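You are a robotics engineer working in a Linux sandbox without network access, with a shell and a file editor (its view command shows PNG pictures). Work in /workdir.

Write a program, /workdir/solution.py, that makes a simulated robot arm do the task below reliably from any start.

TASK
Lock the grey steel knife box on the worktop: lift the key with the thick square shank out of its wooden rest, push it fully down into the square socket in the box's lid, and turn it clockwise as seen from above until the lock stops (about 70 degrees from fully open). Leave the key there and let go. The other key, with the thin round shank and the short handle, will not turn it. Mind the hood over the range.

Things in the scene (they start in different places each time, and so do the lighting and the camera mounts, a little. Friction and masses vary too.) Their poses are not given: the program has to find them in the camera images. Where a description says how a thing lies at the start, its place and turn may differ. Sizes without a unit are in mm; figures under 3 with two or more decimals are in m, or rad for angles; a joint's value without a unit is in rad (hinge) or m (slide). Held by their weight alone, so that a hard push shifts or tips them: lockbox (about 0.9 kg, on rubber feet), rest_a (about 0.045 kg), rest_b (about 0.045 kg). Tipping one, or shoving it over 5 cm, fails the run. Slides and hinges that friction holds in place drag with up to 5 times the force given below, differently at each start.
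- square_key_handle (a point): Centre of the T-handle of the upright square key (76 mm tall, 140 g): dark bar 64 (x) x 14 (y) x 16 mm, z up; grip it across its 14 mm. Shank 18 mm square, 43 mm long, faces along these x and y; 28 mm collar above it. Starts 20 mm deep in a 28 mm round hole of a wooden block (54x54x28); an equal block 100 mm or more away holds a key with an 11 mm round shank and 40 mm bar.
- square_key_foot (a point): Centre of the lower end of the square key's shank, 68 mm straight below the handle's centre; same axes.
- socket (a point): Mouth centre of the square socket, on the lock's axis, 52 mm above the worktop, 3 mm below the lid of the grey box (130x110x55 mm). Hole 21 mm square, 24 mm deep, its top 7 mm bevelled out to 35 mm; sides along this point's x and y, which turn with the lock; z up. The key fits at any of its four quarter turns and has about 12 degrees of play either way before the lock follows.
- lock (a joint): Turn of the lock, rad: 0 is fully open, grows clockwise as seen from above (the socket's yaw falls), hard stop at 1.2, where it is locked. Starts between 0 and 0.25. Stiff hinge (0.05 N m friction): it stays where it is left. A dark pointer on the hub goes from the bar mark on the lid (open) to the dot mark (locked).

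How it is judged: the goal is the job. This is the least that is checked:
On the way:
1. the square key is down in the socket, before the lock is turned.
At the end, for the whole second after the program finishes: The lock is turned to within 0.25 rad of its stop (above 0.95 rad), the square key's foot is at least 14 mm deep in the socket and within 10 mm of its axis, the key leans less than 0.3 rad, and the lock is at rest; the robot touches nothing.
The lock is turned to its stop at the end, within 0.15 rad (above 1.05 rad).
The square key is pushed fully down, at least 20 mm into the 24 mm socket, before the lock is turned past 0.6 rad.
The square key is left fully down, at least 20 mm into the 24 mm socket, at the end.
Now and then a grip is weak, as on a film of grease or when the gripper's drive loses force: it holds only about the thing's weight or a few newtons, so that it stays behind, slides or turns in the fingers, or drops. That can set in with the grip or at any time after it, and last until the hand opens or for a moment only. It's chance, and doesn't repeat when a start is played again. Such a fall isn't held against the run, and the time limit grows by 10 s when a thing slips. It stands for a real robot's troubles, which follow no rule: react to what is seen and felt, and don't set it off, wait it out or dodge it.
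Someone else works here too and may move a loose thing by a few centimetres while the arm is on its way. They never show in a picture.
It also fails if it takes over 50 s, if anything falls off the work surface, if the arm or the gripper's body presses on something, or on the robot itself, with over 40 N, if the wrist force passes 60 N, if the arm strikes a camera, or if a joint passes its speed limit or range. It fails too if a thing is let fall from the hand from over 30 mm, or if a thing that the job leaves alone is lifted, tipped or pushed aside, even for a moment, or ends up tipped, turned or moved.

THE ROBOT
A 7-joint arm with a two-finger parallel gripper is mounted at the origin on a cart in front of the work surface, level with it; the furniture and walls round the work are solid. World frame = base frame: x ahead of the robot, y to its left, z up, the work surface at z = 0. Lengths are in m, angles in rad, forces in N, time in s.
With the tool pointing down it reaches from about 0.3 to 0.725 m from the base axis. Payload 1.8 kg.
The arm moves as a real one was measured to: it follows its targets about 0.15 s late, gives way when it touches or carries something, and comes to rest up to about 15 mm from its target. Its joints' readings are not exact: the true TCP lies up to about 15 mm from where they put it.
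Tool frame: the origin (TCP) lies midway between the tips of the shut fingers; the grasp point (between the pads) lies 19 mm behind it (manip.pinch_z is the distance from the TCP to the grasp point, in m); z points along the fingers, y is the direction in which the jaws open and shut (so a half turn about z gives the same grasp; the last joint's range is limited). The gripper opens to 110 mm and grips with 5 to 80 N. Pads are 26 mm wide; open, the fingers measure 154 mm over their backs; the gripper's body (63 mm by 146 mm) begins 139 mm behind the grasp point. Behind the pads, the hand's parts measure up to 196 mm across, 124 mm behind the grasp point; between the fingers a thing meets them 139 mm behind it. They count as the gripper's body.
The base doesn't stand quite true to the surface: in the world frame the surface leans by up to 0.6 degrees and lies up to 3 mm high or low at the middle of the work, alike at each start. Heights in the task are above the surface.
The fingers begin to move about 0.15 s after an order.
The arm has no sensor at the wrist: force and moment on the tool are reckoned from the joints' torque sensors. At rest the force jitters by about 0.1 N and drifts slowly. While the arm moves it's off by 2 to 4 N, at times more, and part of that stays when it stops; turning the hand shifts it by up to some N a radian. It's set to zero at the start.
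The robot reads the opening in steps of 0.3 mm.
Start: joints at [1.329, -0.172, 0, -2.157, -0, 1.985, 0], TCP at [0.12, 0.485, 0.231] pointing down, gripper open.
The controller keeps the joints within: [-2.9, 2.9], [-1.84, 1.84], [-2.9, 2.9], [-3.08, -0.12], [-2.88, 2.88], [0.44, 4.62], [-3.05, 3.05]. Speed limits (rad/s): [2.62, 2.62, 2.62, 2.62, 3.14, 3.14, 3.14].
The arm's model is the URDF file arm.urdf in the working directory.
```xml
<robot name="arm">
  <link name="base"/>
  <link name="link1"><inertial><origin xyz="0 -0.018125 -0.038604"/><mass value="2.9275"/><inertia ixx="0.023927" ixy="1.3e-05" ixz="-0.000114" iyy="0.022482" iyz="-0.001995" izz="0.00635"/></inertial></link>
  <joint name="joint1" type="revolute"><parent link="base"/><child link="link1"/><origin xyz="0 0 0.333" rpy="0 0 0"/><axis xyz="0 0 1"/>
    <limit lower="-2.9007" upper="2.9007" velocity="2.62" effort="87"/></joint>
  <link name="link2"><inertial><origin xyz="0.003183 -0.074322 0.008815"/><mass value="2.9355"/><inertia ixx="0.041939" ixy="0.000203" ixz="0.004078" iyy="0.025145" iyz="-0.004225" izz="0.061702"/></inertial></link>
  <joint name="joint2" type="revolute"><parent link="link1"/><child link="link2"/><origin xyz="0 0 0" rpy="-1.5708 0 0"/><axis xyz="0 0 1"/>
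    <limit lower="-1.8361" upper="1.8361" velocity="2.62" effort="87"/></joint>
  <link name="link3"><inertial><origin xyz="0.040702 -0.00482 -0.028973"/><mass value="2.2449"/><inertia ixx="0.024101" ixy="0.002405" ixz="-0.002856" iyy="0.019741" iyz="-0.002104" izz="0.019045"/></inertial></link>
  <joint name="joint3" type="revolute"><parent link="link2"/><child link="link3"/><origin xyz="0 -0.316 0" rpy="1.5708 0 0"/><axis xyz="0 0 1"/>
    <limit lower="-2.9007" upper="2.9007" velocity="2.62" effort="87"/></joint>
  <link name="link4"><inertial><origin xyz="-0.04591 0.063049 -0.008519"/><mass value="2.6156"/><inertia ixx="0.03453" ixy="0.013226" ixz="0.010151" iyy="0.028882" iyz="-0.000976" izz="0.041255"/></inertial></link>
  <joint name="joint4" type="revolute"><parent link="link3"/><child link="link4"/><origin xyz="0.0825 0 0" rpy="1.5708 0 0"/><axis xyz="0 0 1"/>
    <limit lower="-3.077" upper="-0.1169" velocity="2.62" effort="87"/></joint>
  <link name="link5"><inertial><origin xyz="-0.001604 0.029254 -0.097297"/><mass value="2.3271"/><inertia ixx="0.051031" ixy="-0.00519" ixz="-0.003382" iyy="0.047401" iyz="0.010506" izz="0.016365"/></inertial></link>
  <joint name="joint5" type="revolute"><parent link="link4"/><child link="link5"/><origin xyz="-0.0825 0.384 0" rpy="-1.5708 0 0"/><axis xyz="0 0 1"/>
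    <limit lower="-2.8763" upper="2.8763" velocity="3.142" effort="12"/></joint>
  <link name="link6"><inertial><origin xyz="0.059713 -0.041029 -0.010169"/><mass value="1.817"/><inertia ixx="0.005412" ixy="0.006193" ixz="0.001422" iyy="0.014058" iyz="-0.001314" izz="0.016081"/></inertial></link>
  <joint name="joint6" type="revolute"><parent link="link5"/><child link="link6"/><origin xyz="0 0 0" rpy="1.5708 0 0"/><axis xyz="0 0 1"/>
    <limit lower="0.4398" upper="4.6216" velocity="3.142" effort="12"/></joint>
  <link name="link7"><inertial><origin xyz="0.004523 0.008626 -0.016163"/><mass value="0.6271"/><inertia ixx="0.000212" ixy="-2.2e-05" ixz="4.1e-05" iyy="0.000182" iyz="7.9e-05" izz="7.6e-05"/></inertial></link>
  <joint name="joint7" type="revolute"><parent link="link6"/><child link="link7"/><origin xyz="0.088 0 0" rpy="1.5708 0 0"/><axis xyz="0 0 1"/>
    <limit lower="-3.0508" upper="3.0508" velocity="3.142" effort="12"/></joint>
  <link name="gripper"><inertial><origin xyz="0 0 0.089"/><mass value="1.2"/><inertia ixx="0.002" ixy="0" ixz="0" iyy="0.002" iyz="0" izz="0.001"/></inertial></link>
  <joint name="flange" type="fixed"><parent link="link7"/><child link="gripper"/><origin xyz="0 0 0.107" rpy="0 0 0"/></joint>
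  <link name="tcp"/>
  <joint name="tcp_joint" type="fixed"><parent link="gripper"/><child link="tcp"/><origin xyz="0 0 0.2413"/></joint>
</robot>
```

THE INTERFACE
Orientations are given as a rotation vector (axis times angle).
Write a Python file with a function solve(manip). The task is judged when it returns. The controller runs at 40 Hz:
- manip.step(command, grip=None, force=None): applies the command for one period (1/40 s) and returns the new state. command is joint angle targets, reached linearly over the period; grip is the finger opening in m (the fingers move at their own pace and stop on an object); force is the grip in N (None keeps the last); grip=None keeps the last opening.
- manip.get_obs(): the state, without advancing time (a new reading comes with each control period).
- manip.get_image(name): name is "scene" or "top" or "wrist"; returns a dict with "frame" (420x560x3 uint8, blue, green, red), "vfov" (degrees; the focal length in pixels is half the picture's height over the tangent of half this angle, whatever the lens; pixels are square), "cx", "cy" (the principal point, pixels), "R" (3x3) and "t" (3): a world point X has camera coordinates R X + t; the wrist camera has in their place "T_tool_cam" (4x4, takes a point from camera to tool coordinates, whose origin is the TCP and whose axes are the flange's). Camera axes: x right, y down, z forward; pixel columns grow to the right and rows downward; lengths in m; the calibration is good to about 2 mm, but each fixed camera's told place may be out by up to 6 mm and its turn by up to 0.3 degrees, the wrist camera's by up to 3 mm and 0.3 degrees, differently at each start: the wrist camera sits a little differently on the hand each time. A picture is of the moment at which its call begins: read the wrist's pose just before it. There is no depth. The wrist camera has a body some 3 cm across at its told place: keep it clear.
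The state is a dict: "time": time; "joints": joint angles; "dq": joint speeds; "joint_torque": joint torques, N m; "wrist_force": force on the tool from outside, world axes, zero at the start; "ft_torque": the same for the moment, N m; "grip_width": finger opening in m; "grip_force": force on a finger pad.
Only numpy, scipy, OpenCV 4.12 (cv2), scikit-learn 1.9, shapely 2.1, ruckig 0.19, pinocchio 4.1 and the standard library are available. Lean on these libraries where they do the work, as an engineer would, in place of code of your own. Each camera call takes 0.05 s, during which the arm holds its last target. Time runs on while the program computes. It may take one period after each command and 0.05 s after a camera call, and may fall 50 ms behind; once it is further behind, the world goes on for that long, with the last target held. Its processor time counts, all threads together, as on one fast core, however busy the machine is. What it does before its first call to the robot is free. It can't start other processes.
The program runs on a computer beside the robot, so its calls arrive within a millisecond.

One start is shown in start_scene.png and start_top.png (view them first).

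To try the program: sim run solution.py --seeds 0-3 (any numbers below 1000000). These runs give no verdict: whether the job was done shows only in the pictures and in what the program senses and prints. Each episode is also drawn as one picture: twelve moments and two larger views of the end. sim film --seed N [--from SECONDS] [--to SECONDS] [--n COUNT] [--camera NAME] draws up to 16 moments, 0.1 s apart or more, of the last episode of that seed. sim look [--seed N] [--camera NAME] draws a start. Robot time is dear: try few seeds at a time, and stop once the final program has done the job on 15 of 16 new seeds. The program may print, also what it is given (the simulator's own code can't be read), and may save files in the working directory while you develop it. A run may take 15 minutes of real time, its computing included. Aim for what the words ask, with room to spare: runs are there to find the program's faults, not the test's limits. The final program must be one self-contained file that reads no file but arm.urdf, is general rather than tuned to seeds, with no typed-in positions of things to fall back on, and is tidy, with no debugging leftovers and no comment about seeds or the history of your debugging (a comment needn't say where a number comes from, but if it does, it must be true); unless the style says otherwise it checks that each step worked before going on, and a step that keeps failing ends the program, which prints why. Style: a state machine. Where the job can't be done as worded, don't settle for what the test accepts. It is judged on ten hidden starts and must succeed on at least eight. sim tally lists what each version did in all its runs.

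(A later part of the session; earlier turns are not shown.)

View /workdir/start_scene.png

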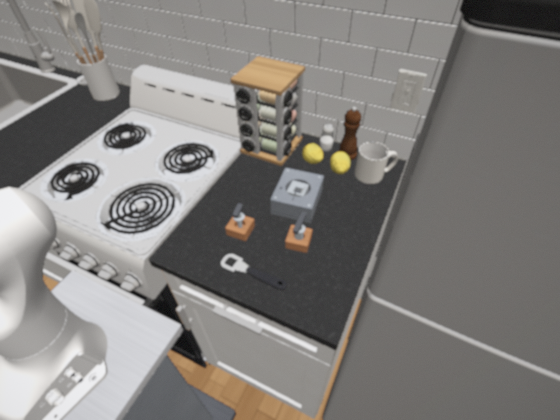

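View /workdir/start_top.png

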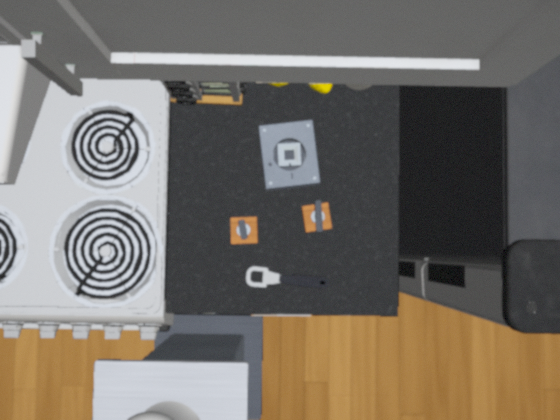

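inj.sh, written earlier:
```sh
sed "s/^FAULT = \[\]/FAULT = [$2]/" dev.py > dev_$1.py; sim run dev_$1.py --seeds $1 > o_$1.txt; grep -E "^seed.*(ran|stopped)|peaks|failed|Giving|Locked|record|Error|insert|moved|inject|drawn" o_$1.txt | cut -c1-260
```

```bash
cd /workdir && cat build.sh inj.sh && cat core.py
```

```bash
cd /workdir && cat task.py
```

```text
cat core.py task.py > full.py && cat full.py harness.py > dev.py && python - <<'P'
import ast,builtins,sys
src=open('full.py').read();t=ast.parse(src);import full
defined=set(dir(full))|set(dir(builtins))
for n in ast.walk(t):
    if isinstance(n,ast.Name) and isinstance(n.ctx,ast.Store):defined.add(n.id)
    if isinstance(n,ast.arg):defined.add(n.arg)
    if isinstance(n,(ast.FunctionDef,ast.ExceptHandler)):defined.add(n.name)
bad={n.id for n in ast.walk(t) if isinstance(n,ast.Name) and n.id not in defined}
print('undefined',bad);sys.exit(bool(bad))
P
sed "s/^FAULT = \[\]/FAULT = [$2]/" dev.py > dev_$1.py; sim run dev_$1.py --seeds $1 > o_$1.txt; grep -E "^seed.*(ran|stopped)|peaks|failed|Giving|Locked|record|Error|insert|moved|inject|drawn" o_$1.txt | cut -c1-260
"""Lock the knife box with the square key: a state machine led by the cameras and the joint torques.

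Lengths are in m, angles in rad. A hand pose is (x, y, z, yaw, pitch, roll), where zero angles
mean that the fingers point down and the jaws open along the world's y axis.
"""
from collections import Counter, deque
from dataclasses import dataclass
from enum import Enum, auto
from itertools import product

import cv2
import numpy as np
import pinocchio as pin
import ruckig
from scipy.ndimage import maximum_filter1d
from scipy.optimize import least_squares
from shapely import LineString, Point, Polygon, contains_xy

cv2.setNumThreads(1)

DT = 1 / 40
QUARTER = np.pi / 2
FLIP = np.diag([1.0, -1.0, -1.0])

# The key, in a frame at its handle's centre with z up.
BAR_HALF = np.array([0.032, 0.007, 0.008])
BAR_ROUNDING = 0.004
BAR_CORE = BAR_HALF - BAR_ROUNDING - [0.0004, 0, 0]     # the rounded ends look a little short
COLLAR_RADIUS, COLLAR_TOP, COLLAR_BOTTOM = 0.014, -0.021, -0.025
SHANK_HALF, KEY_DROP = 0.009, 0.068
# Its rest, and the box.
REST_SIDE, REST_TOP, REST_HOLE = 0.054, 0.028, 0.020
LID_SIZE, LID_TOP, OPENING_RADIUS = (0.130, 0.110), 0.055, 0.0345
HUB_SIDE, MOUTH_BELOW_LID, SOCKET_DEPTH = 0.046, 0.003, 0.024
LOCK_STOP, KEY_PLAY = 1.2, 0.21
# A finger: distance from its tip, half its width there, and its thickness.
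FINGER_SECTIONS = ((0.0, 0.013, 0.002), (0.06, 0.015, 0.028), (0.11, 0.016, 0.046), (0.15, 0.020, 0.050))
# The kitchen: the free part of the worktop (x and y bounds), the side of the fridge,
# and the lower and upper bounds of the spice rack.
WORKTOP = ((0.25, 0.71), (-0.475, 0.015))
FRIDGE_Y = -0.475
RACK = np.array([[0.70, -0.14, 0.0], [0.88, 0.02, 0.25]])


def wrap(angle, period=2 * np.pi):
    return (angle + period / 2) % period - period / 2


def frame(position, yaw=0.0, pitch=0.0, roll=0.0):
    out = np.eye(4)
    out[:3, :3] = pin.rpy.rpyToMatrix(float(roll), float(pitch), float(yaw))
    out[:3, 3] = position
    return out


def frame_of(pose):
    return frame(pose[:3], *pose[3:])


def pose_of(matrix, near_yaw=0.0):
    roll, pitch, yaw = pin.rpy.matrixToRpy(matrix[:3, :3].copy())
    return np.r_[matrix[:3, 3], near_yaw + wrap(yaw - near_yaw), pitch, roll]


def apply(matrix, points):
    return np.asarray(points) @ matrix[:3, :3].T + matrix[:3, 3]


def tilt_of(matrix):
    return np.arccos(np.clip(matrix[2, 2], -1, 1))


def cuboid(low, high):
    return np.array([[x, y, z] for x in (low[0], high[0]) for y in (low[1], high[1])
                     for z in (low[2], high[2])])


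# ---------------------------------------------------------------------------------------- the arm

class Arm:
    """Ruckig trajectories of the hand, with the joints' spring, damping and friction offset in the orders."""

    # The arm acts as springs and dampers at the joints and at the flange; values fitted to its motion.
    JOINT_SPRING = np.array([33, 25, 41, 21, 29, 21, 8.0])
    JOINT_DAMPING = np.array([3.7, 5.5, 4.6, 4.6, 2.8, 1.8, 0.9])
    FLANGE_SPRING = np.array([650, 650, 650, 12, 12, 12.0])
    FLANGE_DAMPING = np.array([34, 34, 34, 1.7, 1.7, 1.7])
    FRICTION = np.array([0.72, 0.72, 0.53, 0.76, 0.59, 0.70, 0.36])
    ROTOR_INERTIA, DELAY_TICKS = 0.04, 3
    DRIVEN = [0, 1, 3, 4, 5, 6]         # joint 3 is kept still, which settles the redundancy

    def __init__(self, manip):
        self.manip = manip
        self.model = pin.buildModelFromUrdf("arm.urdf")
        self.data = self.model.createData()
        self.tcp, self.flange = self.model.getFrameId("tcp"), self.model.getFrameId("gripper")
        self.obs = manip.get_obs()
        self.order = np.array(self.obs["joints"])
        self.target = pose_of(self.hand_frame())
        self.planned = deque([self.order.copy()] * (self.DELAY_TICKS + 1), maxlen=self.DELAY_TICKS + 1)
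        self.trim = np.zeros(7)
        self.grip_force = None

    def hand_frame(self, joints=None):
        """The tool frame, turned over so that its z axis points up the fingers."""
        pin.framesForwardKinematics(self.model, self.data,
                                    np.asarray(self.obs["joints"] if joints is None else joints))
        out = self.data.oMf[self.tcp].homogeneous.copy()
        out[:3, :3] = out[:3, :3] @ FLIP
        return out

    @property
    def pose(self):
        return pose_of(self.hand_frame(), self.target[3])

    @property
    def width(self):
        return self.obs["grip_width"]

    @property
    def push(self):
        return self.obs["wrist_force"][2]

    def turn_to(self, pose):
        """The angle between the hand's attitude and that of `pose`."""
        return np.linalg.norm(pin.log3(frame_of(pose)[:3, :3] @ self.hand_frame()[:3, :3].T))

    def solve_joints(self, pose, joints, rounds=3):
        goal, joints = frame_of(pose), joints.copy()
        for _ in range(rounds):
            now = self.hand_frame(joints)
            error = np.r_[goal[:3, 3] - now[:3, 3], pin.log3(goal[:3, :3] @ now[:3, :3].T)]
            jac = pin.computeFrameJacobian(self.model, self.data, joints, self.tcp,
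                                           pin.LOCAL_WORLD_ALIGNED)[:, self.DRIVEN]
            joints[self.DRIVEN] += np.linalg.solve(jac.T @ jac + 1e-5 * np.eye(6), jac.T @ error)
        return joints

    def joint_path(self, poses):
        path = [self.planned[-1]]
        for pose in poses:
            path.append(self.solve_joints(pose, path[-1]))
        return np.array(path)

    def reaches(self, goal):
        """Whether the joints can take the hand to `goal` with room to spare."""
        path = self.joint_path(np.linspace(self.target, goal, 16))
        return (np.abs(self.hand_frame(path[-1]) - frame_of(goal)).max() < 0.001
                and np.all(path > self.model.lowerPositionLimit + 0.08)
                and np.all(path < self.model.upperPositionLimit - 0.08))

    def tick(self, soft=False, grip=None):
        """One period towards self.target. A soft arm makes no effort against errors and so gives way."""
        low, high = self.model.lowerPositionLimit + 0.04, self.model.upperPositionLimit - 0.04
        joints = np.clip(self.solve_joints(self.target, self.planned[-1]), low, high)
        speed = (joints - self.planned[-1]) / DT
        acceleration = (joints - 2 * self.planned[-1] + self.planned[-2]) / DT ** 2
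        self.planned.append(joints)
        error = np.zeros(7) if soft else self.planned[0] - self.obs["joints"]
        self.trim += DT * self.FRICTION * np.tanh(error / 0.005)
        self.trim = np.clip(self.trim, -2 * self.FRICTION, 2 * self.FRICTION)

        jac = pin.computeFrameJacobian(self.model, self.data, joints, self.flange, pin.LOCAL_WORLD_ALIGNED)
        spring = np.diag(self.JOINT_SPRING) + jac.T * self.FLANGE_SPRING @ jac
        damping = np.diag(self.JOINT_DAMPING) + jac.T * self.FLANGE_DAMPING @ jac
        inertia = pin.crba(self.model, self.data, joints) + self.ROTOR_INERTIA * np.eye(7)
        torque = (inertia @ acceleration + damping @ speed + self.trim
                  + self.FRICTION * np.tanh(speed / 0.01 + error / 0.005))
        change = np.clip(joints + np.linalg.solve(spring, torque), low, high) - self.order
        self.order = self.order + change / max(1.0, np.max(np.abs(change) / (0.8 * DT * self.model.velocityLimit)))
        self.obs = self.manip.step(self.order, grip=grip, force=self.grip_force)

    def move(self, goal, speed=0.35, spin=1.5, soft=False, until=None):
        """Moves in a straight line, slower if a joint would have to race. True if `until` cut it short."""
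        request, path = ruckig.InputParameter(6), ruckig.Trajectory(6)
        request.current_position = self.target.tolist()
        request.target_position = [float(v) for v in goal]
        request.max_velocity = [speed] * 3 + [spin] * 3
        request.max_acceleration = [1.0] * 3 + [5.0] * 3
        request.max_jerk = [8.0] * 3 + [40.0] * 3
        request.synchronization = ruckig.Synchronization.Phase
        ruckig.Ruckig(6).calculate(request, path)
        times = np.linspace(0, path.duration, 25)
        strides = np.diff(self.joint_path([np.array(path.at_time(t)[0]) for t in times])[1:], axis=0)
        haste = np.max(np.abs(strides) / self.model.velocityLimit) / max(times[1], 1e-3)
        step = DT * np.clip(0.65 / (haste + 1e-9), 0.2, 1.0)
        for t in np.arange(step, path.duration + step, step):
            self.target = np.array(path.at_time(min(t, path.duration))[0])
            self.tick(soft)
            if until and until():
                return True
        return False

    def shift(self, dz, **how):
        return self.move(self.target + [0, 0, dz, 0, 0, 0], **how)

    def wait(self, seconds, soft=False, until=None):
        for _ in range(round(seconds / DT)):
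            self.tick(soft)
            if until and until():
                return True
        return False

    def settle(self, within=0.002, until=None):
        def there():
            return (np.abs(self.target - self.pose)[:3].max() < within and self.turn_to(self.target) < 12 * within
                    and np.abs(self.obs["dq"]).max() < 0.03)
        self.wait(0.7, until=lambda: there() or (until and until()))

    def relax(self):
        """Takes the place where contact holds the hand as the target, which ends the pressing."""
        self.target = self.pose
        self.planned.extend([np.array(self.obs["joints"])] * len(self.planned))

    def jaws(self, opening, soft=False):
        """Moves the fingers and waits until they stand still."""
        self.tick(soft, grip=opening)
        self.wait(0.2, soft)
        widths = deque(maxlen=4)

        def still():
            widths.append(self.width)
            return len(widths) == 4 and np.ptp(widths) < 0.0004
        self.wait(1.5, soft, still)

    def look(self, camera="wrist"):
        self.obs = self.manip.get_obs()
        hand, shot = self.hand_frame(), self.manip.get_image(camera)
        if camera != "wrist":
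            to_camera = np.eye(4)
            to_camera[:3, :3], to_camera[:3, 3] = shot["R"], shot["t"]
            return View(shot, to_camera)
        view = View(shot, np.linalg.inv(hand @ frame((0, 0, 0), roll=np.pi) @ shot["T_tool_cam"]), hand)
        view.hide_fingers(self.width)
        return view


# ----------------------------------------------------------------------------------------- vision

class View:
    """A picture with its camera's place in the world, and a mask of the pixels to disregard."""

    def __init__(self, shot, to_camera, hand=None):
        self.colour = shot["frame"].astype(np.float32)
        self.blue, self.green, self.red = cv2.split(self.colour)
        self.warmth = self.red - self.blue
        self.to_camera, self.hand = to_camera, hand
        self.eye = np.linalg.inv(to_camera)[:3, 3]
        self.focal = self.colour.shape[0] / 2 / np.tan(np.radians(shot["vfov"]) / 2)
        self.centre = np.array([shot["cx"], shot["cy"]])
        self.clear = np.ones(self.colour.shape[:2], np.float32)

    def project(self, points):
        seen = apply(self.to_camera, points)
        return self.focal * seen[..., :2] / seen[..., 2:] + self.centre

    def at_height(self, points, z):
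        """The points at height z that look to be in the same places as the given ones."""
        rays = np.asarray(points) - self.eye
        return self.eye + rays * (z - self.eye[2]) / rays[..., 2:]

    @staticmethod
    def read(image, pixels):
        pixels = np.asarray(pixels, np.float32)
        if pixels.ndim == 2:
            return View.read(image, pixels[None])[0]
        return cv2.remap(image, pixels, None, cv2.INTER_LINEAR)

    def hide(self, points):
        """Disregards the convex body with these corners."""
        hull = cv2.convexHull(np.round(self.project(points)).astype(np.int32))
        cv2.fillConvexPoly(self.clear, hull, 0)
        cv2.polylines(self.clear, [hull], True, 0, 3)

    def hide_fingers(self, width):
        for side in (-1, 1):
            for pair in zip(FINGER_SECTIONS, FINGER_SECTIONS[1:]):
                self.hide(apply(self.hand, [[x, side * (width / 2 + y), z] for z, half, thick in pair
                                            for x in (-half, half) for y in (-0.001, thick)]))

    def plan(self, centre, half, step):
        """Pixel map of a level square round `centre`; rows go along x and columns along y."""
        count = round(half / step)
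        ticks = step * np.arange(-count, count + 1)
        grid = np.stack(np.meshgrid(ticks, ticks, [0.0], indexing="ij"), -1)[:, :, 0] + centre
        return grid, self.project(grid).astype(np.float32)


@dataclass
class Outline:
    """Points on the edges of a thing, with unit normals that point to the darker side."""
    points: np.ndarray
    normals: np.ndarray

    def __add__(self, other):
        return Outline(np.vstack([self.points, other.points]), np.vstack([self.normals, other.normals]))

    def placed(self, matrix):
        return Outline(apply(matrix, self.points), self.normals @ matrix[:3, :3].T)

    def inverted(self):
        return Outline(self.points, -self.normals)

    def turned(self, yaw):
        return self.placed(frame((0, 0, 0), yaw))

    def edges(self):
        """Points, the edge's direction at each, and the normals."""
        return self.points, np.cross([0.0, 0.0, 1.0], self.normals), self.normals

    @staticmethod
    def rectangle(length, width, count, share=0.85):
        along = np.linspace(-share, share, count)
        points = [p for s in (-1, 1) for a in along for p in ([s, a, 0], [a, s, 0])]
        normals = [n for s in (-1, 1) for _ in along for n in ([s, 0, 0], [0, s, 0])]
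        return Outline(np.array(points) * [length / 2, width / 2, 0], np.array(normals, float))

    @staticmethod
    def circle(radius, count):
        angles = np.linspace(0, 2 * np.pi, count, endpoint=False)
        outward = np.c_[np.cos(angles), np.sin(angles), np.zeros(count)]
        return Outline(radius * outward, outward)


REST_OUTLINE = Outline.rectangle(REST_SIDE, REST_SIDE, 12)
COLLAR_OUTLINE = Outline.circle(COLLAR_RADIUS, 36)
LID_OUTLINE = Outline.rectangle(*LID_SIZE, 16) + Outline.circle(OPENING_RADIUS, 32).inverted()
HUB_OUTLINE = Outline.rectangle(HUB_SIDE, HUB_SIDE, 14, 0.75)
< truncated lines 340-419 >
...ine.circle(1.0, 12).points

    def cylinder(radius, low, high):
        return np.vstack([radius * ring + [0, 0, z] for z in (low, high)])
    return (cuboid(0.001 - BAR_HALF, BAR_HALF - 0.001), cylinder(0.007, COLLAR_TOP, 0.0),
            cylinder(COLLAR_RADIUS, COLLAR_BOTTOM, COLLAR_TOP),
            cuboid((-SHANK_HALF, -SHANK_HALF, -KEY_DROP), (SHANK_HALF, SHANK_HALF, COLLAR_BOTTOM)))


KEY_PARTS = key_parts()
KEY_CORNERS = np.vstack(KEY_PARTS)


def bar_edges(key, eye):
    """The silhouette of the dark rounded bar of a key at `key`, seen from `eye`."""
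    eye = apply(np.linalg.inv(key), eye)
    along, across = np.linspace(-0.8, 0.8, 18) * BAR_HALF[0], np.linspace(-0.003, 0.003, 5)
    spine = np.array([[x, s * BAR_CORE[1], 0] for s in (-1, 1) for x in along]
                     + [[s * BAR_CORE[0], y, 0] for s in (-1, 1) for y in across])
    tangents = np.array([[s, 0, 0] for s in (-1, 1) for _ in along]
                        + [[0, -s, 0] for s in (-1, 1) for _ in across], float)
    outward = np.cross(eye - spine, tangents)
    outward /= np.linalg.norm(outward, axis=1, keepdims=True)
    points = spine + BAR_ROUNDING * outward
    points[:, 2] += np.sign(outward[:, 2]) * BAR_CORE[2]
    return apply(key, points), tangents @ key[:3, :3].T, -outward @ key[:3, :3].T


@dataclass
class Box:
    lid: np.ndarray
    yaw: float
    socket_yaw: float

    @property
    def mouth(self):
        return self.lid - [0, 0, MOUTH_BELOW_LID]

    @property
    def lock(self):
        return LOCK_STOP / 2 + wrap(self.yaw - self.socket_yaw - LOCK_STOP / 2, QUARTER)


def find_box(view, near, radius, yaws, lock=None):
    """The box's lid and the turn of its hub, or None. A given `lock` stands in for a hidden hub."""
    lid, yaw, _ = search(view, view.blue, LID_OUTLINE.turned, near, radius, yaws, 0.0025)
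    lid, yaw, agrees = fit_level(view, view.blue, LID_OUTLINE, lid, yaw)
    if not agrees:
        return None
    if lock is not None:
        return Box(lid, yaw, yaw - lock)
    mouth = lid - [0, 0, MOUTH_BELOW_LID]
    _, turn, _ = search(view, view.blue, HUB_OUTLINE.turned, mouth, 0.001, np.arange(0, QUARTER, 0.07), 0.001)
    fit, agreeing = refine(view, view.blue, lambda p: HUB_OUTLINE.placed(frame(p[:3], p[3])).edges(),
                           np.r_[mouth, turn], [0.0005, 0.0005, 0.0005, 0.2], (3, 2))
    return Box(lid, yaw, fit[3]) if agreeing >= 10 else None


def standing_key(foot, tilt, yaw):
    """Frame of a key whose foot is at `foot` and whose axis leans by the rotation vector (*tilt, 0)."""
    lean = np.eye(4)
    lean[:3, :3], lean[:3, 3] = pin.exp3(np.r_[tilt, 0.0]), foot
    return lean @ frame((0, 0, KEY_DROP), yaw)


def fit_standing_key(view, foot, tilt, spread_z, spread_tilt):
    """Frame of a key that stands at `foot`, leaning by about `tilt`, by its bar and collar (or None),
    and the count of edge points that agree."""
    strip = np.array([[x, y, 0.007] for x in np.linspace(-0.028, 0.028, 21) for y in (-0.003, 0.0, 0.003)])
    yaws = np.arange(-QUARTER, QUARTER, 0.04)
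    strips = np.array([apply(standing_key(foot, tilt, yaw), strip) for yaw in yaws])
    colours = view.read(view.colour, view.project(strips))
    unlike = np.linalg.norm(colours - colours[0, len(strip) // 2], axis=2)
    yaw = yaws[np.argmin(np.minimum(unlike, 80).mean(1))]

    def edges_at(p):
        key = standing_key(p[:3], p[3:5], p[5])
        collar_edges = COLLAR_OUTLINE.placed(key @ frame((0, 0, COLLAR_TOP))).edges()
        return tuple(np.vstack(pair) for pair in zip(bar_edges(key, view.eye), collar_edges))
    fit, agreeing = refine(view, view.blue + view.red, edges_at, np.r_[foot, tilt, yaw],
                           [0.001, 0.001, spread_z, spread_tilt, spread_tilt, 0.3], (4, 2, 2), 25.0)
    return standing_key(fit[:3], fit[3:5], fit[5]) if agreeing >= 14 else None, agreeing


def key_in_rest(view, rest):
    """Frame of the key in this rest, or None. One that has been let go of may lean in its hole."""
    foot, stem = rest - [0, 0, REST_HOLE], KEY_DROP + COLLAR_TOP
    collar, _, score = search(view, view.blue, COLLAR_OUTLINE.turned, foot + [0, 0, stem], 0.016, [0.0], 0.001)
    if score < 0.12:
        return None
    offset = (collar - foot)[:2]
    if np.linalg.norm(offset) < 0.005:
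        return fit_standing_key(view, foot + np.r_[offset, 0], np.zeros(2), 0.0005, 0.01)[0]
    tilt = np.array([-offset[1], offset[0]]) / (stem - REST_HOLE / 2)
    foot = foot + np.r_[-offset * REST_HOLE / 2 / (stem - REST_HOLE / 2), SHANK_HALF * np.linalg.norm(tilt)]
    return fit_standing_key(view, foot, tilt, 0.001, 0.05)[0]


def bar_shortfall(view, key):
    """How much the colour where a long bar would end differs from the bar's own, as a share of it."""
    def pixels(xs):
        return view.project(apply(key, [[x, y, BAR_HALF[2]] for x in xs for y in (-0.0015, 0.0, 0.0015)]))
    middle = np.median(view.read(view.colour, pixels(np.linspace(-0.012, 0.012, 9))), 0)
    ends = [pixels(side * np.linspace(0.023, 0.027, 3)) for side in (-1, 1)]
    unlike = [np.linalg.norm(view.read(view.colour, end).mean(0) - middle)
              for end in ends if view.read(view.clear, end).min() > 0.99]
    return float(np.mean(unlike) / np.linalg.norm(middle)) if unlike else np.inf


def bar_on_lid(view, key, box):
    """Whether the key's bar shows dark along its length against the box's lid."""
    bar = [[x, 0, 0] for x in np.linspace(-0.027, 0.027, 21)]
    lid = Outline.circle(OPENING_RADIUS + 0.012, 24).points + box.lid
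    lightest = view.read(view.green, view.project(apply(key, bar))).max()
    return lightest < 0.75 * np.percentile(view.read(view.green, view.project(lid)), 75)


def key_in_socket(view, box, spread_z=0.0005):
    """Frame of the square key if it stands in the socket, leans in it or is caught in its mouth; else None."""
    ways = Outline.circle(1.0, 8).points[:, :2]
    for depth, tilts, spread in ((SOCKET_DEPTH, [np.zeros(2), *(0.14 * ways)], spread_z),
                                 (SOCKET_DEPTH / 2, 0.35 * ways, 0.008)):
        fits = [fit_standing_key(view, box.mouth - [0, 0, depth], tilt, spread, 0.05) for tilt in tilts]
        fits = [(key, agreeing - 25 * tilt_of(key)) for key, agreeing in fits
                if key is not None and bar_on_lid(view, key, box)]
        if fits:
            return max(fits, key=lambda fit: fit[1])[0]
    return None


def find_rest(view, near, radius):
    """Centre and yaw of the top of a wooden rest near `near`, or None."""
    top, yaw, _ = search(view, view.warmth, REST_OUTLINE.turned, near, radius, np.arange(0, QUARTER, 0.13))
    top, yaw, agrees = fit_level(view, view.warmth, REST_OUTLINE, top, yaw)
    return (top, yaw) if agrees else None


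def find_rests(view):
    """Centres and yaws of the tops of all wooden rests in a picture from above."""
    step = 0.002
    grid, pixels = view.plan(np.r_[np.mean(WORKTOP, 1), REST_TOP], 0.25, step)
    blue, green, red = cv2.split(view.read(view.colour, pixels))
    inside = np.all((grid[..., :2] > np.min(WORKTOP, 1)) & (grid[..., :2] < np.max(WORKTOP, 1)), -1)
    wood = (inside & (red - blue > 40) & (red - green > 20)).astype(np.uint8)
    count, labels = cv2.connectedComponents(cv2.morphologyEx(wood, cv2.MORPH_CLOSE, np.ones((11, 11))))
    rests = []
    for label in range(1, count):
        blob = grid[labels == label]
        sides = cv2.minAreaRect(blob[:, :2].astype(np.float32))[1]
        if 0.75 * REST_SIDE < min(sides) and max(sides) < 1.5 * REST_SIDE:
            rests.append(find_rest(view, blob.mean(0), 0.012))
    return [rest for rest in rests if rest is not None]


def find_held_key(view, grip, foot_shows, doubtful):
    """The key's frame in the hand, by the rows at which the bar's ends and the foot show.

    `grip` is where it was last. It is returned as it is if the bar's ends have not moved, nor,
    when it is `doubtful`, the foot. Returns None if no pose of the key accounts for the edges.
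    """
    x0, y0, z0, _, pitch0, _ = pose_of(grip)
    pitches = 0.02 * np.arange(-20, 21) if foot_shows else np.zeros(1)
    dx, dz, turn = (a.ravel() for a in np.meshgrid(0.0005 * np.arange(-24, 25), 0.001 * np.arange(-22, 13), pitches))
    cos, sin = np.cos(pitch0 + turn), np.sin(pitch0 + turn)
    to_camera = view.to_camera @ view.hand
    all_rows = np.arange(len(view.colour))

    def row(x, z, margin=0.0):
        px, pz = x0 + dx + cos * x + sin * z, z0 + dz - sin * x + cos * z
        down, depth = (m[0] * px + m[1] * y0 + m[2] * pz + m[3] for m in to_camera[1:3])
        return view.focal * (down + margin) / depth + view.centre[1]

    def edges_through(point, half_width=3, darkening=False):
        column = round(view.project(apply(view.hand @ grip, point))[0])
        change = np.gradient(view.colour[:, column - half_width:column + half_width + 1].mean(1), axis=0)
        slope = np.linalg.norm(np.minimum(change, 0) if darkening else change, axis=1)
        return slope / (maximum_filter1d(slope, 5) + 4)

    end, _, top = BAR_CORE
    front = np.minimum(row(end, top, -BAR_ROUNDING), row(end, -top, -BAR_ROUNDING))
    back = np.maximum(row(-end, top, BAR_ROUNDING), row(-end, -top, BAR_ROUNDING))
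    ends = (np.interp(front, all_rows, edges_through([BAR_HALF[0], 0, 0], darkening=True))
            + np.interp(back, all_rows, edges_through([-BAR_HALF[0], 0, 0])))
    score = ends.copy()
    if foot_shows:      # as a plain strip beside the bar, from the collar up to an edge
        side = np.sign(apply(np.linalg.inv(view.hand @ grip), view.eye)[1])
        edges = edges_through([SHANK_HALF, side * (SHANK_HALF - 0.0015), -KEY_DROP], 1)
        clutter = np.cumsum(np.maximum(edges - 0.4, 0))
        foot, collar = row(SHANK_HALF, -KEY_DROP), row(COLLAR_RADIUS, COLLAR_BOTTOM)
        between = np.interp(collar - 2, all_rows, clutter) - np.interp(foot + 2, all_rows, clutter)
        score += (foot < collar - 2) * np.maximum(np.interp(foot, all_rows, edges) - 2 * np.maximum(between, 0), 0)
    unmoved = (np.abs(dx) < 0.0031) & (np.abs(dz) < 0.0041) & (np.abs(turn) < 0.001)
    evidence = score if doubtful else ends
    if evidence[unmoved].max() > max(evidence.max() - 0.45, 0.9):
        return grip
    best = np.argmax(score - 0.4 * np.sqrt((dx / 0.01) ** 2 + (dz / 0.03) ** 2 + (turn / 0.2) ** 2))
    return frame((x0 + dx[best], y0, z0 + dz[best]), pitch=pitch0 + turn[best]) if score[best] > 0.9 else None


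ROLLS = (0.0, QUARTER - 0.4, QUARTER, QUARTER + 0.4)     # of a lying key: from bar on end to bar flat


def fallen_key(lie):
    """Frame of a key that lies on its foot's edge and on its collar or bar.

    `lie` is x and y of the collar, the height of what it lies on, the foot's heading, and the roll about its axis.
    """
    heading, roll = lie[3:]
    sag, along = KEY_CORNERS[:, :2] @ [-np.cos(roll), np.sin(roll)], KEY_CORNERS[:, 2] + KEY_DROP
    foot = along < 1e-6
    slope = np.arctan2(sag[~foot] - sag[foot].max(), along[~foot]).max()
    key = frame((0, 0, 0), heading, slope - QUARTER) @ frame((0, 0, -COLLAR_TOP), roll)
    key[:3, 3] += lie[:3] - [0, 0, apply(key, KEY_CORNERS)[:, 2].min()]
    return key


def silhouette(view, key, spacing=0.003):
    """Points on the outer edge of the key as it is seen, and the edge's direction at each, in the key's frame."""
    shadows = [view.project(apply(key, part)).astype(np.float32) for part in KEY_PARTS]
    hulls = [cv2.convexHull(shadow, returnPoints=False)[:, 0] for shadow in shadows]
    points, tangents = [], []
    for part, hull in zip(KEY_PARTS, hulls):
        starts, sides = part[hull], part[np.roll(hull, -1)] - part[hull]
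        lengths = np.linalg.norm(sides, axis=1)
        ends = np.cumsum(lengths)
        along = np.arange(spacing / 2, ends[-1], spacing)
        side = np.searchsorted(ends, along)
        tangents.append(sides[side] / lengths[side, None])
        points.append(starts[side] + tangents[-1] * (along - (ends - lengths)[side])[:, None])
    points, tangents = np.vstack(points), np.vstack(tangents)
    pixels, outer = view.project(apply(key, points)), np.ones(len(points), bool)
    for shadow, hull in zip(shadows, hulls):
        outer &= ~contains_xy(Polygon(shadow[hull]).buffer(-0.1), pixels)
    return points[outer], tangents[outer]


def find_fallen_key(view, near, radius, headings, step):
    """How a key lies within `radius` of `near`, on that height, roughly; and a score up to 1."""
    level = near + [0, 0, 0.012]

    def outline_at(attitude):
        key = fallen_key(np.r_[near, attitude])
        points, tangents = silhouette(view, key)
        here, ahead = (view.at_height(apply(key, p), level[2]) for p in (points, points + 0.001 * tangents))
        normals = np.cross(ahead - here, [0, 0, 1])
        return Outline(here - level, normals / (np.linalg.norm(normals, axis=1, keepdims=True) + 1e-9))
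    for _ in range(2):
        place, attitude, score = search(view, view.green, outline_at, level, radius,
                                        list(product(headings, ROLLS)), step, signed=False)
        lie = np.r_[place - level + near, attitude]
        bar, shank = view.read(view.green, view.project(apply(fallen_key(lie), [[0, 0, 0.003], [0, 0, -0.045]])))
        if shank > bar:
            return lie, score
        headings = attitude[0] + np.pi + np.arange(-0.3, 0.31, 0.1)     # it was found end for end
    return lie, 0.0


def fit_fallen_key(view, lie, spread_roll):
    """How the key lies, refined in a wrist picture; and the count of edge points that agree."""
    for reaches in ((6, 4), (3, 2)):
        points, tangents = silhouette(view, fallen_key(lie), 0.002)

        def edges_at(p):
            key = fallen_key(p)
            placed, along = apply(key, points), tangents @ key[:3, :3].T
            return placed, along, np.cross(along, view.eye - placed)
        lie, agreeing = refine(view, view.green, edges_at, lie, [0.005, 0.005, 0.0001, 0.1, spread_roll],
                               reaches, 5.0, signed=False)
    return lie, agreeing


def spot_fallen_key(view, first_view, box, rests):
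    """How the key lies, sought among what has changed since the first top picture; or None."""
    change = cv2.blur(np.abs(view.colour - first_view.colour).max(2), (3, 3)) > 12
    view.clear = cv2.dilate(change.astype(np.float32), np.ones((7, 7)))
    for rest in rests:
        view.hide(rest + cuboid((-0.02, -0.02, 0), (0.02, 0.02, 0)))
    headings, changed = np.arange(-np.pi, np.pi, 0.18), view.clear.copy()
    view.hide(apply(frame(box.lid, box.yaw), cuboid(np.r_[LID_SIZE, 2 * LID_TOP] / -2, np.r_[LID_SIZE, 0] / 2)))
    lie, score = find_fallen_key(view, np.r_[np.mean(WORKTOP, 1), 0.0], 0.21, headings, 0.003)
    if score > 0.25:
        return lie
    view.clear = changed
    lie, score = find_fallen_key(view, box.lid, 0.055, headings, 0.002)
    return lie if score > 0.2 and bar_on_lid(view, fallen_key(lie), box) else None
```

```text


# ---------------------------------------------------------------------------------------- the job

JAWS_OPEN = 0.056
JAW_ROOM = 0.013            # round a fallen key
GRIP_FORCE, FIRMEST_GRIP = 50.0, 80.0
GRIP_DEPTH = 0.015          # of the fingertips below the handle's centre
PRESS = 0.009               # aiming this far below a contact presses on it with some 10 N
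HOVER = 0.06                # over a grip
TRAVEL_Z = 0.16             # over everything on the worktop, with the wrist under the hood and cupboards
PARK = np.array([0.33, 0.12, 0.19, 0.3, 0, 0])      # short of the hood, out of the top camera's way
CLEARANCE = 0.008           # from the furniture
LONG_BAR = 0.18             # bar_shortfall below which a key is the square one
MAX_FAILURES = 4            # of any one state

HAND_CORNERS = np.vstack([cuboid((-0.013, -0.032, 0.0), (0.013, 0.032, 0.0)),           # fingertips
                          cuboid((-0.020, -0.073, 0.11), (0.020, 0.073, 0.16)),         # finger roots
                          cuboid((-0.032, -0.074, 0.158), (0.032, 0.074, 0.24)),        # body
                          cuboid((0.066, -0.030, 0.20), (0.102, 0.006, 0.24)),          # camera
                          cuboid((-0.045, -0.070, 0.24), (0.070, 0.045, 0.30)),         # last link
                          *(Outline.circle(0.06, 8).points + [0, 0, z] for z in (0.35, 0.42))])   # wrist


def above(pose, height):
    return pose + [0, 0, height, 0, 0, 0]


def swept(pose, angle):
    """The poses of a hand that turns clockwise by `angle`."""
    return np.linspace(pose, pose - [0, 0, 0, angle, 0, 0], 8 if angle else 1)


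def furniture_gap(pose):
    """How far the hand is from the fridge and the spice rack."""
    corners = apply(frame_of(pose), HAND_CORNERS)
    return min(corners[:, 1].min() - FRIDGE_Y, np.maximum(RACK[0] - corners, corners - RACK[1]).max(1).min())


def awkwardness(poses, clearance=CLEARANCE):
    """Zero if the hand keeps off the furniture in these poses, with the last joint in range."""
    poses = np.atleast_2d(poses)
    last_joint = np.abs(np.arctan2(poses[:, 1], poses[:, 0]) - poses[:, 3]).max()
    return 1000 * max(0.0, clearance - min(map(furniture_gap, poses))) + 100 * (last_joint > 2.8)


def finger_points(opening):
    """Points on the surface of the two fingers, in the hand's frame."""
    heights, halves, thicknesses = np.transpose(FINGER_SECTIONS)
    return np.array([[x * np.interp(z, heights, halves),
                      side * (opening / 2 + y * np.interp(z, heights, thicknesses)), z]
                     for z in np.arange(0, 0.15, 0.012) for x in (-1, 0, 1) for y in (0, 1) for side in (-1, 1)])


def grips_on_fallen_key(key, floor):
    """Yields (effort, hand frame, opening) for the grips that would let the hand set the key upright.

    The jaws take the bar across, the bar by its ends or, failing those, the collar.
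    """
    level = np.arctan2(key[2, 1], key[2, 0])        # the turn about the key's axis that lays the jaws level
    holds = ((0.0, 0.0, 2 * BAR_HALF[1], 0.0), (0.0, QUARTER, 2 * BAR_HALF[0], 0.0),
             (COLLAR_BOTTOM, level, 2 * COLLAR_RADIUS, 2.0))
    for (z, turn, width, penalty), half_turn, lean in product(holds, (0, np.pi), np.arange(0.7, 1.41, 0.1)):
        hand = key @ frame((0, 0, z), turn + half_turn, -lean)
        if tilt_of(hand) > (0.3 if z else 0.65):
            continue
        opening = width + JAW_ROOM
        headroom = apply(hand, finger_points(opening))[:, 2].min() - floor - 0.002
        depth = min(GRIP_DEPTH, headroom / hand[2, 2])
        if depth > 0.002:
            effort = penalty + lean ** 2 + 2 * tilt_of(hand) ** 2 + 40 * (GRIP_DEPTH - depth)
            yield effort, hand @ frame((0, 0, -depth)), opening


class State(Enum):
    SURVEY = auto()
    APPROACH = auto()
    GRASP = auto()
    LIFT = auto()
    CARRY = auto()
    AIM = auto()
    INSERT = auto()
    TURN = auto()
    RELEASE = auto()
    VERIFY = auto()
    PICK_UP = auto()        # these two are for a key that has fallen
    SET_UPRIGHT = auto()
    DONE = auto()


class StepFailed(Exception):
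    """A step did not work; `retry` is the state to go on from."""

    def __init__(self, reason, retry):
        super().__init__(reason)
        self.retry = retry


@dataclass
class Hold:
    """How the hand holds the key."""
    grip: np.ndarray            # the key's frame in the hand
    width: float
    makeshift: bool = False     # picked up after a fall; such a grip is not checked by camera
    slipped: bool = False
    weakened: bool = False

    @property
    def leaning(self):
        return tilt_of(self.grip) > 0.2


class Job:
    """One method per state; each returns the next state or raises StepFailed."""

    def __init__(self, manip):
        self.arm = Arm(manip)
        self.first_view = None
        self.box = None
        self.rests, self.other_keys = [], []
        self.rest = None        # the rest that holds the square key; None while the key is in the socket
        self.key = None         # its frame where it stands
        self.lie = None         # how it lies if it has fallen
        self.hold = None
        self.floor = 0.0        # the worktop's height as the arm's joint readings have it

    def run(self):
        state, failures = State.SURVEY, Counter()
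        while state is not State.DONE:
            try:
                following = getattr(self, state.name.lower())()
                print(f"{self.arm.obs['time']:5.1f} s  {state.name} done")
            except StepFailed as failure:
                print(f"{self.arm.obs['time']:5.1f} s  {state.name} failed: {failure}")
                failures[state] += 1
                if failures[state] >= MAX_FAILURES:
                    print(f"Giving up: {state.name} keeps failing ({failure}).")
                    return
                following = failure.retry
            state = following
        print(f"Locked: the lock stands at {self.box.lock:.2f} rad with the key fully down.")

    # Moving and feeling

    def travel(self, goal, **how):
        """Moves to `goal`, stepping away from the fridge first if the hand would brush it on the way."""
        start = self.arm.target
        gaps = [apply(frame_of(pose), HAND_CORNERS)[:, 1].min() - FRIDGE_Y for pose in np.linspace(start, goal, 15)]
        lack = min(CLEARANCE, gaps[0], gaps[-1]) - min(gaps)
        aside = np.array([0, lack, 0, 0, 0, 0])
        way = [start + aside, goal + aside, goal] if lack > 0.003 else [goal]
        return any(self.arm.move(pose, **how) for pose in way)

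    def rise(self, z, **how):
        return self.arm.target[2] < z and self.arm.shift(z - self.arm.target[2], speed=0.25, **how)

    def bump(self, limit):
        """A test that turns true when the upward force on the hand has grown by `limit`."""
        before = self.arm.push
        return lambda: self.arm.push - before > limit

    def key_gone(self):
        """Feels the grip: squeezes harder if it weakens, and tells whether the key has left the fingers."""
        if self.arm.obs["grip_force"] < 0.6 * GRIP_FORCE:
            self.hold.weakened, self.arm.grip_force = True, FIRMEST_GRIP
        return self.arm.width < self.hold.width - 0.006

    def close_jaws(self, grip, width, retry):
        self.arm.grip_force = GRIP_FORCE
        self.arm.jaws(0.0, soft=True)
        closed_to = self.arm.width
        if not width - 0.008 < closed_to < width + 0.004:
            self.let_go()
            raise StepFailed(f"the jaws closed to {closed_to * 1000:.0f} mm", retry)
        self.hold = Hold(grip, closed_to)

    def let_go(self):
        self.arm.relax()
        self.arm.jaws(max(JAWS_OPEN, self.arm.width + 0.02), soft=True)
        self.hold = None

    def foot(self):
        return apply(self.arm.hand_frame() @ self.hold.grip, [0, 0, -KEY_DROP])

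    # Looking

    def see_box(self, view, radius):
        """Updates the box from a wrist picture; False if it is not within `radius` of where it was."""
        turns = np.arange(-0.4, 0.41, 0.1) if radius > 0.02 else np.array([-0.06, 0.0, 0.06])
        hub_hidden = self.hold is not None and self.hold.leaning
        box = find_box(view, self.box.lid, radius, self.box.yaw + turns, self.box.lock if hub_hidden else None)
        self.box = box or self.box
        return box is not None

    def see_key(self, view, radius):
        """Updates the standing square key from a wrist picture; False if it is not there."""
        key = None
        if self.rest is None:
            if self.see_box(view, radius):
                key = key_in_socket(view, self.box)
        elif (found := find_rest(view, self.rest, radius)) is not None:
            self.rest, self.floor = found[0], found[0][2] - REST_TOP
            key = key_in_rest(view, self.rest)
        if key is None or bar_shortfall(view, key) > LONG_BAR:
            return False
        self.key = key
        return True

    def see_hold(self, view, foot_shows=True):
        """Follows the key's place in the hand; False if the key is gone."""
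        hold = self.hold
        if self.key_gone():
            return False
        if not hold.makeshift:
            seen = find_held_key(view, hold.grip, foot_shows and not hold.leaning, hold.slipped)
            if seen is not hold.grip:
                print('   DBG grip moved', seen is not None and pose_of(seen) - pose_of(hold.grip), self.arm.width, self.arm.obs['grip_force'])
                hold.grip, hold.slipped = hold.grip if seen is None else seen, True
        return True

    # Choosing poses

    def seated(self):
        return self.rest is None and tilt_of(self.key) < 0.1

    def grasp_pose(self):
        """The hand's pose for gripping the standing key, along the key's own axis if there is room.

        Beside the fridge the hand leans back about the jaws' axis. That only helps with the bar
        askew to the fridge, so the closing jaws may have to swivel the key in its round hole.
        """
        upright = frame(self.key[:3, 3], pose_of(self.key)[3])
        if self.seated():
            sweep, ways = LOCK_STOP - self.box.lock + 2 * KEY_PLAY, [(upright, 0.0, 0.0)]
        else:
            sweep, ways = 0.0, list(product([upright], (0.0, -0.3, -0.45, -0.6), (0.0, -0.3, 0.3, -0.55, 0.55)))
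            ways += [(self.key, 0.0, 0.0)] if tilt_of(self.key) > 0.08 else []
        choices = []
        for (key, lean, swivel), half_turns in product(ways, (-1, 0, 1)):
            turn = half_turns * np.pi + swivel
            hand = key @ frame((0, 0, 0), turn, lean) @ frame((0, 0, -GRIP_DEPTH - 0.006 * lean))
            pose = pose_of(hand, pose_of(key)[3] + turn)
            change = np.abs(pose - self.arm.target)[3:].sum()
            under_way = change < 0.1        # such a grip is kept while it will do at all
            effort = 3 * abs(lean) + 1.5 * abs(swivel) + 0.5 * change - 3 * under_way - 6 * (key is self.key)
            choices.append((awkwardness(swept(pose, sweep), CLEARANCE - 0.005 * under_way) + effort, pose))
        return min(choices, key=lambda choice: choice[0])[1]

    def over_socket(self, height):
        """The hand's pose that holds the key upright with its foot `height` over the socket's mouth.

        Of the four quarter turns it takes one with room to turn the lock or, for a leaning hand
        (which will grip anew to turn it), one that leans over the open space towards the range.
        """
        choices = []
        for quarter_turns, play in product(range(-2, 3), (0.0, -0.13, 0.13) if self.hold.makeshift else (0.0,)):
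            yaw = wrap(self.box.socket_yaw, QUARTER) + quarter_turns * QUARTER + play
            hand = frame(self.box.mouth + [0, 0, KEY_DROP - SOCKET_DEPTH], yaw) @ np.linalg.inv(self.hold.grip)
            if self.hold.leaning:
                pose = pose_of(hand, -1.3)
                under_way = abs(pose[3] - self.arm.target[3]) < 0.06
                cost = (awkwardness(pose) + 100 * (not self.arm.reaches(pose))
                        + abs(pose[3] + 1.3) + 5 * abs(play) - under_way)
            else:
                pose = pose_of(hand, yaw)
                turning = swept(pose, LOCK_STOP - self.box.lock + KEY_PLAY)
                cost = awkwardness(turning) + abs(pose[3] - self.arm.target[3])
            choices.append((cost, pose))
        return above(min(choices, key=lambda choice: choice[0])[1], SOCKET_DEPTH + height)

    def grip_for_fallen_key(self, offset):
        """The easiest grip that touches nothing else, as (pose, opening), or None.

        `offset` takes what the top camera saw to where the wrist camera sees it.
        """
        blocks = [(frame(self.box.lid + offset, self.box.yaw), np.array(LID_SIZE) / 2)]
        blocks += [(frame(rest + offset, yaw), [REST_SIDE / 2] * 2) for rest, yaw in self.rests]
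        blocks += [(frame(handle + offset + [0, 0, BAR_HALF[2]]), [0.02, 0.02]) for handle in self.other_keys]
        for _, hand, opening in sorted(grips_on_fallen_key(fallen_key(self.lie), self.lie[2]), key=lambda g: g[0]):
            gaps = []
            for top, half in blocks:
                points = apply(np.linalg.inv(top) @ hand, finger_points(opening))
                gaps.append(np.maximum((np.abs(points[:, :2]) - half).max(1) - 0.003, points[:, 2]).min())
            pose = pose_of(hand, np.arctan2(hand[1, 3], hand[0, 3]))
            if min(gaps) > 0 and furniture_gap(pose) > CLEARANCE and self.arm.reaches(pose):
                return pose, opening
        return None

    # Ways back from a failure

    def lose_key(self, reason):
        self.let_go()
        return StepFailed(reason, State.SURVEY)

    def leave_in_socket(self):
        """Lets go of the key in the socket, so as to grip it anew."""
        leaning = self.hold.leaning
        self.let_go()
        self.rest, self.key = None, frame(self.box.mouth + [0, 0, KEY_DROP - SOCKET_DEPTH], self.box.socket_yaw)
        if leaning:
            self.arm.move(self.arm.target + np.r_[0.05 * self.arm.hand_frame()[:3, 2], 0, 0, 0], speed=0.15)
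            self.rise(self.key[2, 3] + HOVER - GRIP_DEPTH)
            self.arm.tick(grip=JAWS_OPEN)
            self.travel(np.r_[self.key[:2, 3], self.arm.target[2], np.clip(self.arm.target[3], -0.8, 1.5), 0, 0])
            self.arm.wait(0.15)

    def regrip(self, reason):
        self.leave_in_socket()
        return StepFailed(reason, State.GRASP)

    # The states

    def survey(self):
        """Finds the box and the square key in the top camera's picture."""
        if self.arm.target[1] < PARK[1]:
            self.rise(TRAVEL_Z)
            self.travel(PARK)
        view = self.arm.look("top")
        self.first_view = self.first_view or view
        self.box = find_box(view, np.r_[np.mean(WORKTOP, 1), LID_TOP], 0.2, np.arange(-QUARTER, QUARTER, 0.1))
        if self.box is None:
            raise StepFailed("the box is not to be seen", State.SURVEY)
        self.rests = find_rests(view)
        self.rest, self.key, self.other_keys = None, None, []
        for rest, _ in self.rests:
            key = key_in_rest(view, rest)
            if key is not None and bar_shortfall(view, key) < LONG_BAR:
                self.rest, self.key = rest, key
            elif key is not None:
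                self.other_keys.append(key[:3, 3])
        if self.key is None:
            self.key = key_in_socket(view, self.box)
        if self.key is not None:
            return State.APPROACH
        self.lie = spot_fallen_key(view, self.first_view, self.box, [rest for rest, _ in self.rests])
        if self.lie is None:
            raise StepFailed("the square key is not to be seen", State.SURVEY)
        return State.PICK_UP

    def approach(self):
        """Brings the half-open hand over the key."""
        self.arm.tick(grip=JAWS_OPEN)
        if self.arm.target[1] > PARK[1] + 0.01:
            self.arm.move(PARK, speed=0.45)
        self.travel(above(self.grasp_pose(), HOVER + 0.005))
        self.arm.wait(0.15)
        return State.GRASP

    def grasp(self):
        """Lines the jaws up with the bar by the wrist camera, and closes them on it."""
        arm = self.arm
        for _ in range(6):
            view = arm.look()
            if not self.see_key(view, 0.06):
                if arm.target[2] > self.key[2, 3] + 0.02:
                    raise StepFailed("the square key is not where it was", State.SURVEY)
                self.rise(self.key[2, 3] + HOVER)       # the fingers may be hiding it
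                arm.wait(0.15)
                continue
            goal = self.grasp_pose()
            off, turn = np.abs(goal - arm.pose)[:3], arm.turn_to(goal)
            print('   DBG grasp', off, turn, pose_of(self.key), goal[3:5])
            if off.max() < 0.003 and turn < 0.06:
                break
            if off[:2].max() > 0.012 or turn > 0.15:
                self.rise(goal[2] + HOVER - 0.01)
                self.travel(above(goal, HOVER - 0.01), speed=0.2)
            elif arm.move(goal, speed=0.1, until=self.bump(9.0)):
                arm.relax()
                self.rise(goal[2] + HOVER)
                raise StepFailed("the fingers met something on the way down", State.GRASP)
            arm.settle()
        else:
            raise StepFailed("the hand does not come to rest at the handle", State.GRASP)
        seen = np.linalg.inv(view.hand) @ self.key
        pitch = 0.0 if self.seated() else np.arctan2(seen[0, 2], seen[2, 2])
        self.close_jaws(frame(seen[:3, 3], pitch=pitch), 2 * BAR_HALF[1], State.GRASP)
        return State.INSERT if self.seated() else State.LIFT

    def lift(self):
        """Draws the key out of its hole. If the grip is not sound, sets it back to grip it anew."""
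        arm, start = self.arm, self.arm.target.copy()
        along_key = (arm.hand_frame() @ self.hold.grip)[:3, 2]
        arm.move(start + np.r_[(REST_HOLE + 0.008) * along_key, 0, 0, 0], speed=0.1,
                 until=lambda: self.key_gone() or self.hold.weakened)
        arm.wait(0.1)
        if abs(arm.width - self.hold.width) > 0.004 or not self.see_hold(arm.look()):
            self.let_go()
            raise StepFailed("the key stayed behind", State.GRASP)
        if self.hold.slipped or self.hold.weakened:
            bump = self.bump(5.0)
            arm.move(start, speed=0.05, soft=True, until=lambda: self.key_gone() or bump())
            self.let_go()
            raise StepFailed("the grip is weak", State.GRASP)
        return State.CARRY

    def carry(self):
        """Takes the key over the box, high enough for whatever stands under the way."""
        self.box.lid[2] = self.floor + LID_TOP
        way = LineString([self.arm.target[:2], self.box.lid[:2]])
        crosses_key = any(way.distance(Point(key[:2])) < 0.10 for key in self.other_keys)
        goal = self.over_socket(0.047 if crosses_key else 0.025)
        if self.rise(goal[2], until=self.key_gone) or self.travel(goal, until=self.key_gone):
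            raise self.lose_key("the key fell on the way")
        self.arm.wait(0.1)
        return State.AIM

    def aim(self):
        """Lines the key up just over the socket by the wrist camera."""
        arm, hold = self.arm, self.hold
        for _ in range(4):
            view = arm.look()
            if not self.see_hold(view):
                raise self.lose_key("the key fell over the box")
            if not hold.makeshift and not self.see_box(view, 0.07):
                self.rise(TRAVEL_Z)
                self.travel(np.r_[apply(frame(arm.target[:3], arm.target[3]), [-0.025, 0, 0]), arm.target[3:]])
                arm.wait(0.15)
                raise StepFailed("the box is not where it was", State.AIM)
            height, within = (0.022, 0.004) if hold.slipped else (0.012, 0.003)
            off, goal = self.foot() - self.box.mouth, self.over_socket(height)
            print('   DBG aim', off, goal - arm.pose, self.box.lock)
            if np.hypot(*off[:2]) < within and off[2] < height + 0.006 and arm.turn_to(goal) < 0.07:
                return State.INSERT
            self.rise(goal[2] - 0.004)
            self.travel(goal, speed=0.15, until=self.key_gone)
            arm.settle(0.003, until=self.key_gone)
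        hold.slipped = True
        arm.shift(0.015)
        raise StepFailed("the key does not come to rest over the socket", State.AIM)

    def insert(self):
        """Pushes the key to the socket's bottom, and leaves the hand pressing on it."""
        arm, hold, unloaded = self.arm, self.hold, self.arm.push
        bottom, bump = self.box.mouth[2] - SOCKET_DEPTH, self.bump(7.0)
        arm.shift(bottom - 0.002 - self.foot()[2], speed=0.04, soft=True, until=lambda: self.key_gone() or bump())
        for _ in range(4):
            height = arm.pose[2]
            arm.shift(height - PRESS - arm.target[2], speed=0.04, soft=True, until=self.key_gone)
            arm.wait(0.15, soft=True)
            if height - arm.pose[2] < 0.003 or self.foot()[2] < bottom - 0.002 or self.key_gone():
                break
        view = arm.look()
        if not self.see_hold(view, foot_shows=False):
            raise self.regrip("the key left the fingers at the socket")
        if not hold.makeshift:
            self.see_box(view, 0.015)
        depth = self.box.mouth[2] - self.foot()[2]
        print('   DBG insert', depth, arm.push - unloaded, self.foot() - self.box.mouth, arm.target[2] - arm.pose[2])
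        if depth < SOCKET_DEPTH / 2:
            arm.relax()
            arm.shift(max(depth, 0.0) + 0.02, speed=0.08)
            hold.slipped = True
            raise StepFailed(f"the key stopped {depth * 1000:.0f} mm deep",
                             State.SET_UPRIGHT if hold.makeshift else State.AIM)
        if hold.leaning:
            self.leave_in_socket()
            return State.GRASP
        if hold.slipped or hold.weakened or depth > SOCKET_DEPTH + 0.004:
            raise self.regrip("the key has slid in the fingers, or the grip is weak")
        if depth < SOCKET_DEPTH - 0.003 or arm.push - unloaded < 2.5:
            raise self.regrip("the key is not on the socket's bottom")
        self.rest, self.key = None, arm.hand_frame() @ hold.grip
        return State.TURN

    def turn(self):
        """Turns clockwise, looking at the hub between strokes so as not to wrench the box round."""
        arm, before = self.arm, self.arm.obs["wrist_force"].copy()

        def trouble():
            return (self.key_gone() or arm.width > self.hold.width + 0.004
                    or np.linalg.norm(arm.obs["wrist_force"] - before) > 25)
        stroke = wrap(arm.pose[3] - self.box.socket_yaw, QUARTER) + KEY_PLAY + LOCK_STOP - self.box.lock
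        for _ in range(4):
            stopped = arm.move(arm.target - [0, 0, 0, stroke, 0, 0], spin=1.0, soft=True, until=trouble)
            arm.wait(0.2, soft=True)
            if not self.see_box(arm.look(), 0.015):
                raise self.regrip("the hub is not to be seen")
            left = LOCK_STOP - self.box.lock
            print('   DBG turn', stroke, self.box.lock, self.box.yaw, self.box.lid, arm.obs['wrist_force'] - before, arm.width)
            if stopped or not 0.012 < left < 0.2:
                break
            stroke = left + 0.015
        if left > 0.03:
            raise self.regrip(f"the lock stayed at {self.box.lock:.2f} rad")
        return State.RELEASE

    def release(self):
        """Eases the key back within its play, lets go and rises clear."""
        self.arm.relax()
        if self.hold is not None:
            self.arm.move(self.arm.target + [0, 0, 0, 0.08, 0, 0], soft=True)
        self.let_go()
        if self.arm.width < JAWS_OPEN - 0.01:
            raise StepFailed("the jaws did not open", State.RELEASE)
        self.arm.shift(HOVER, speed=0.15)
        self.arm.wait(0.2)
        return State.VERIFY

    def verify(self):
        """Checks from above that the lock is at its stop and the key fully down."""
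        view = self.arm.look()
        key = key_in_socket(view, self.box, spread_z=0.008) if self.see_box(view, 0.03) else None
        if key is None:
            raise StepFailed("the key is not to be seen in the socket", State.SURVEY)
        proud = key[2, 3] - KEY_DROP + SOCKET_DEPTH - self.box.mouth[2]
        print('   DBG verify', proud, self.box)
        if proud > 0.004 or self.box.lock < LOCK_STOP - 0.05:
            raise StepFailed(f"lock at {self.box.lock:.2f} rad, key {proud * 1000:.0f} mm proud", State.GRASP)
        return State.DONE

    def pick_up(self):
        """Measures the fallen key with the wrist camera, and grips it wherever there is room."""
        arm, rough = self.arm, self.lie[:3] + [0, 0, self.floor]
        arm.tick(grip=JAWS_OPEN)
        self.travel(np.array([max(rough[0] - 0.06, PARK[0]), max(rough[1], FRIDGE_Y + 0.1), TRAVEL_Z, 0, 0, 0]))
        arm.settle()
        view = arm.look()
        lie, _ = find_fallen_key(view, rough, 0.03, self.lie[3] + np.arange(-0.24, 0.25, 0.08), 0.0015)
        fits = [fit_fallen_key(view, np.r_[lie[:4], roll], 0.1) for roll in ROLLS]
        lie, agreeing = max(fits, key=lambda fit: fit[1])
        print('   DBG lie', self.lie, fits)
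        if agreeing < 45:
            raise StepFailed("the fallen key is not to be made out", State.SURVEY)
        offset, self.lie = lie[:3] - self.lie[:3], lie
        grip = self.grip_for_fallen_key(offset)
        if grip is None:
            raise StepFailed("there is no room for the fingers round the fallen key", State.SURVEY)
        goal, opening = grip
        print('   DBG pick', goal, opening)
        arm.tick(grip=opening)
        self.travel(np.r_[goal[:2], max(TRAVEL_Z - 0.03, goal[2] + HOVER), goal[3:]])
        arm.move(above(goal, 0.04), speed=0.15)
        arm.settle()
        closer, agreeing = fit_fallen_key(arm.look(), lie, 0.01)
        print('   DBG closer', closer - lie, agreeing)
        if agreeing >= 40:
            lie[:2], goal[:2] = closer[:2], goal[:2] + closer[:2] - lie[:2]
        if arm.move(goal, speed=0.06, until=self.bump(6.0)):
            arm.relax()
            arm.shift(0.002)
        arm.wait(0.15)
        self.close_jaws(np.linalg.inv(arm.hand_frame()) @ fallen_key(lie), opening - JAW_ROOM, State.SURVEY)
        self.hold.makeshift = True
        self.box.lid += offset
        return State.SET_UPRIGHT

    def set_upright(self):
        """Leans the hand until the key hangs upright, short of the box so that the camera sees the lid."""
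        arm = self.arm
        lost = self.rise(TRAVEL_Z + 0.01, until=self.key_gone)
        goal = self.over_socket(0.05)
        if furniture_gap(above(goal, -0.05 - SOCKET_DEPTH)) < 0 or not arm.reaches(goal):
            raise StepFailed("there is no room to lean the hand at the box", State.SET_UPRIGHT)
        goal[:3] = apply(frame(goal[:3], goal[3]), [-0.09, 0, 0])
        way = [goal] if tilt_of(frame_of(arm.target)) > 0.66 else [np.r_[goal[:2], arm.target[2], goal[3], 0, 0], goal]
        if lost or any(self.travel(pose, spin=1.2, until=self.key_gone) for pose in way):
            raise self.lose_key("the key fell again")
        arm.settle()
        if not self.see_box(arm.look(), 0.05):
            raise StepFailed("the box is not where it was", State.SET_UPRIGHT)
        print('   DBG upright', self.box, arm.pose)
        return State.AIM


def solve(manip):
    Job(manip).run()
```

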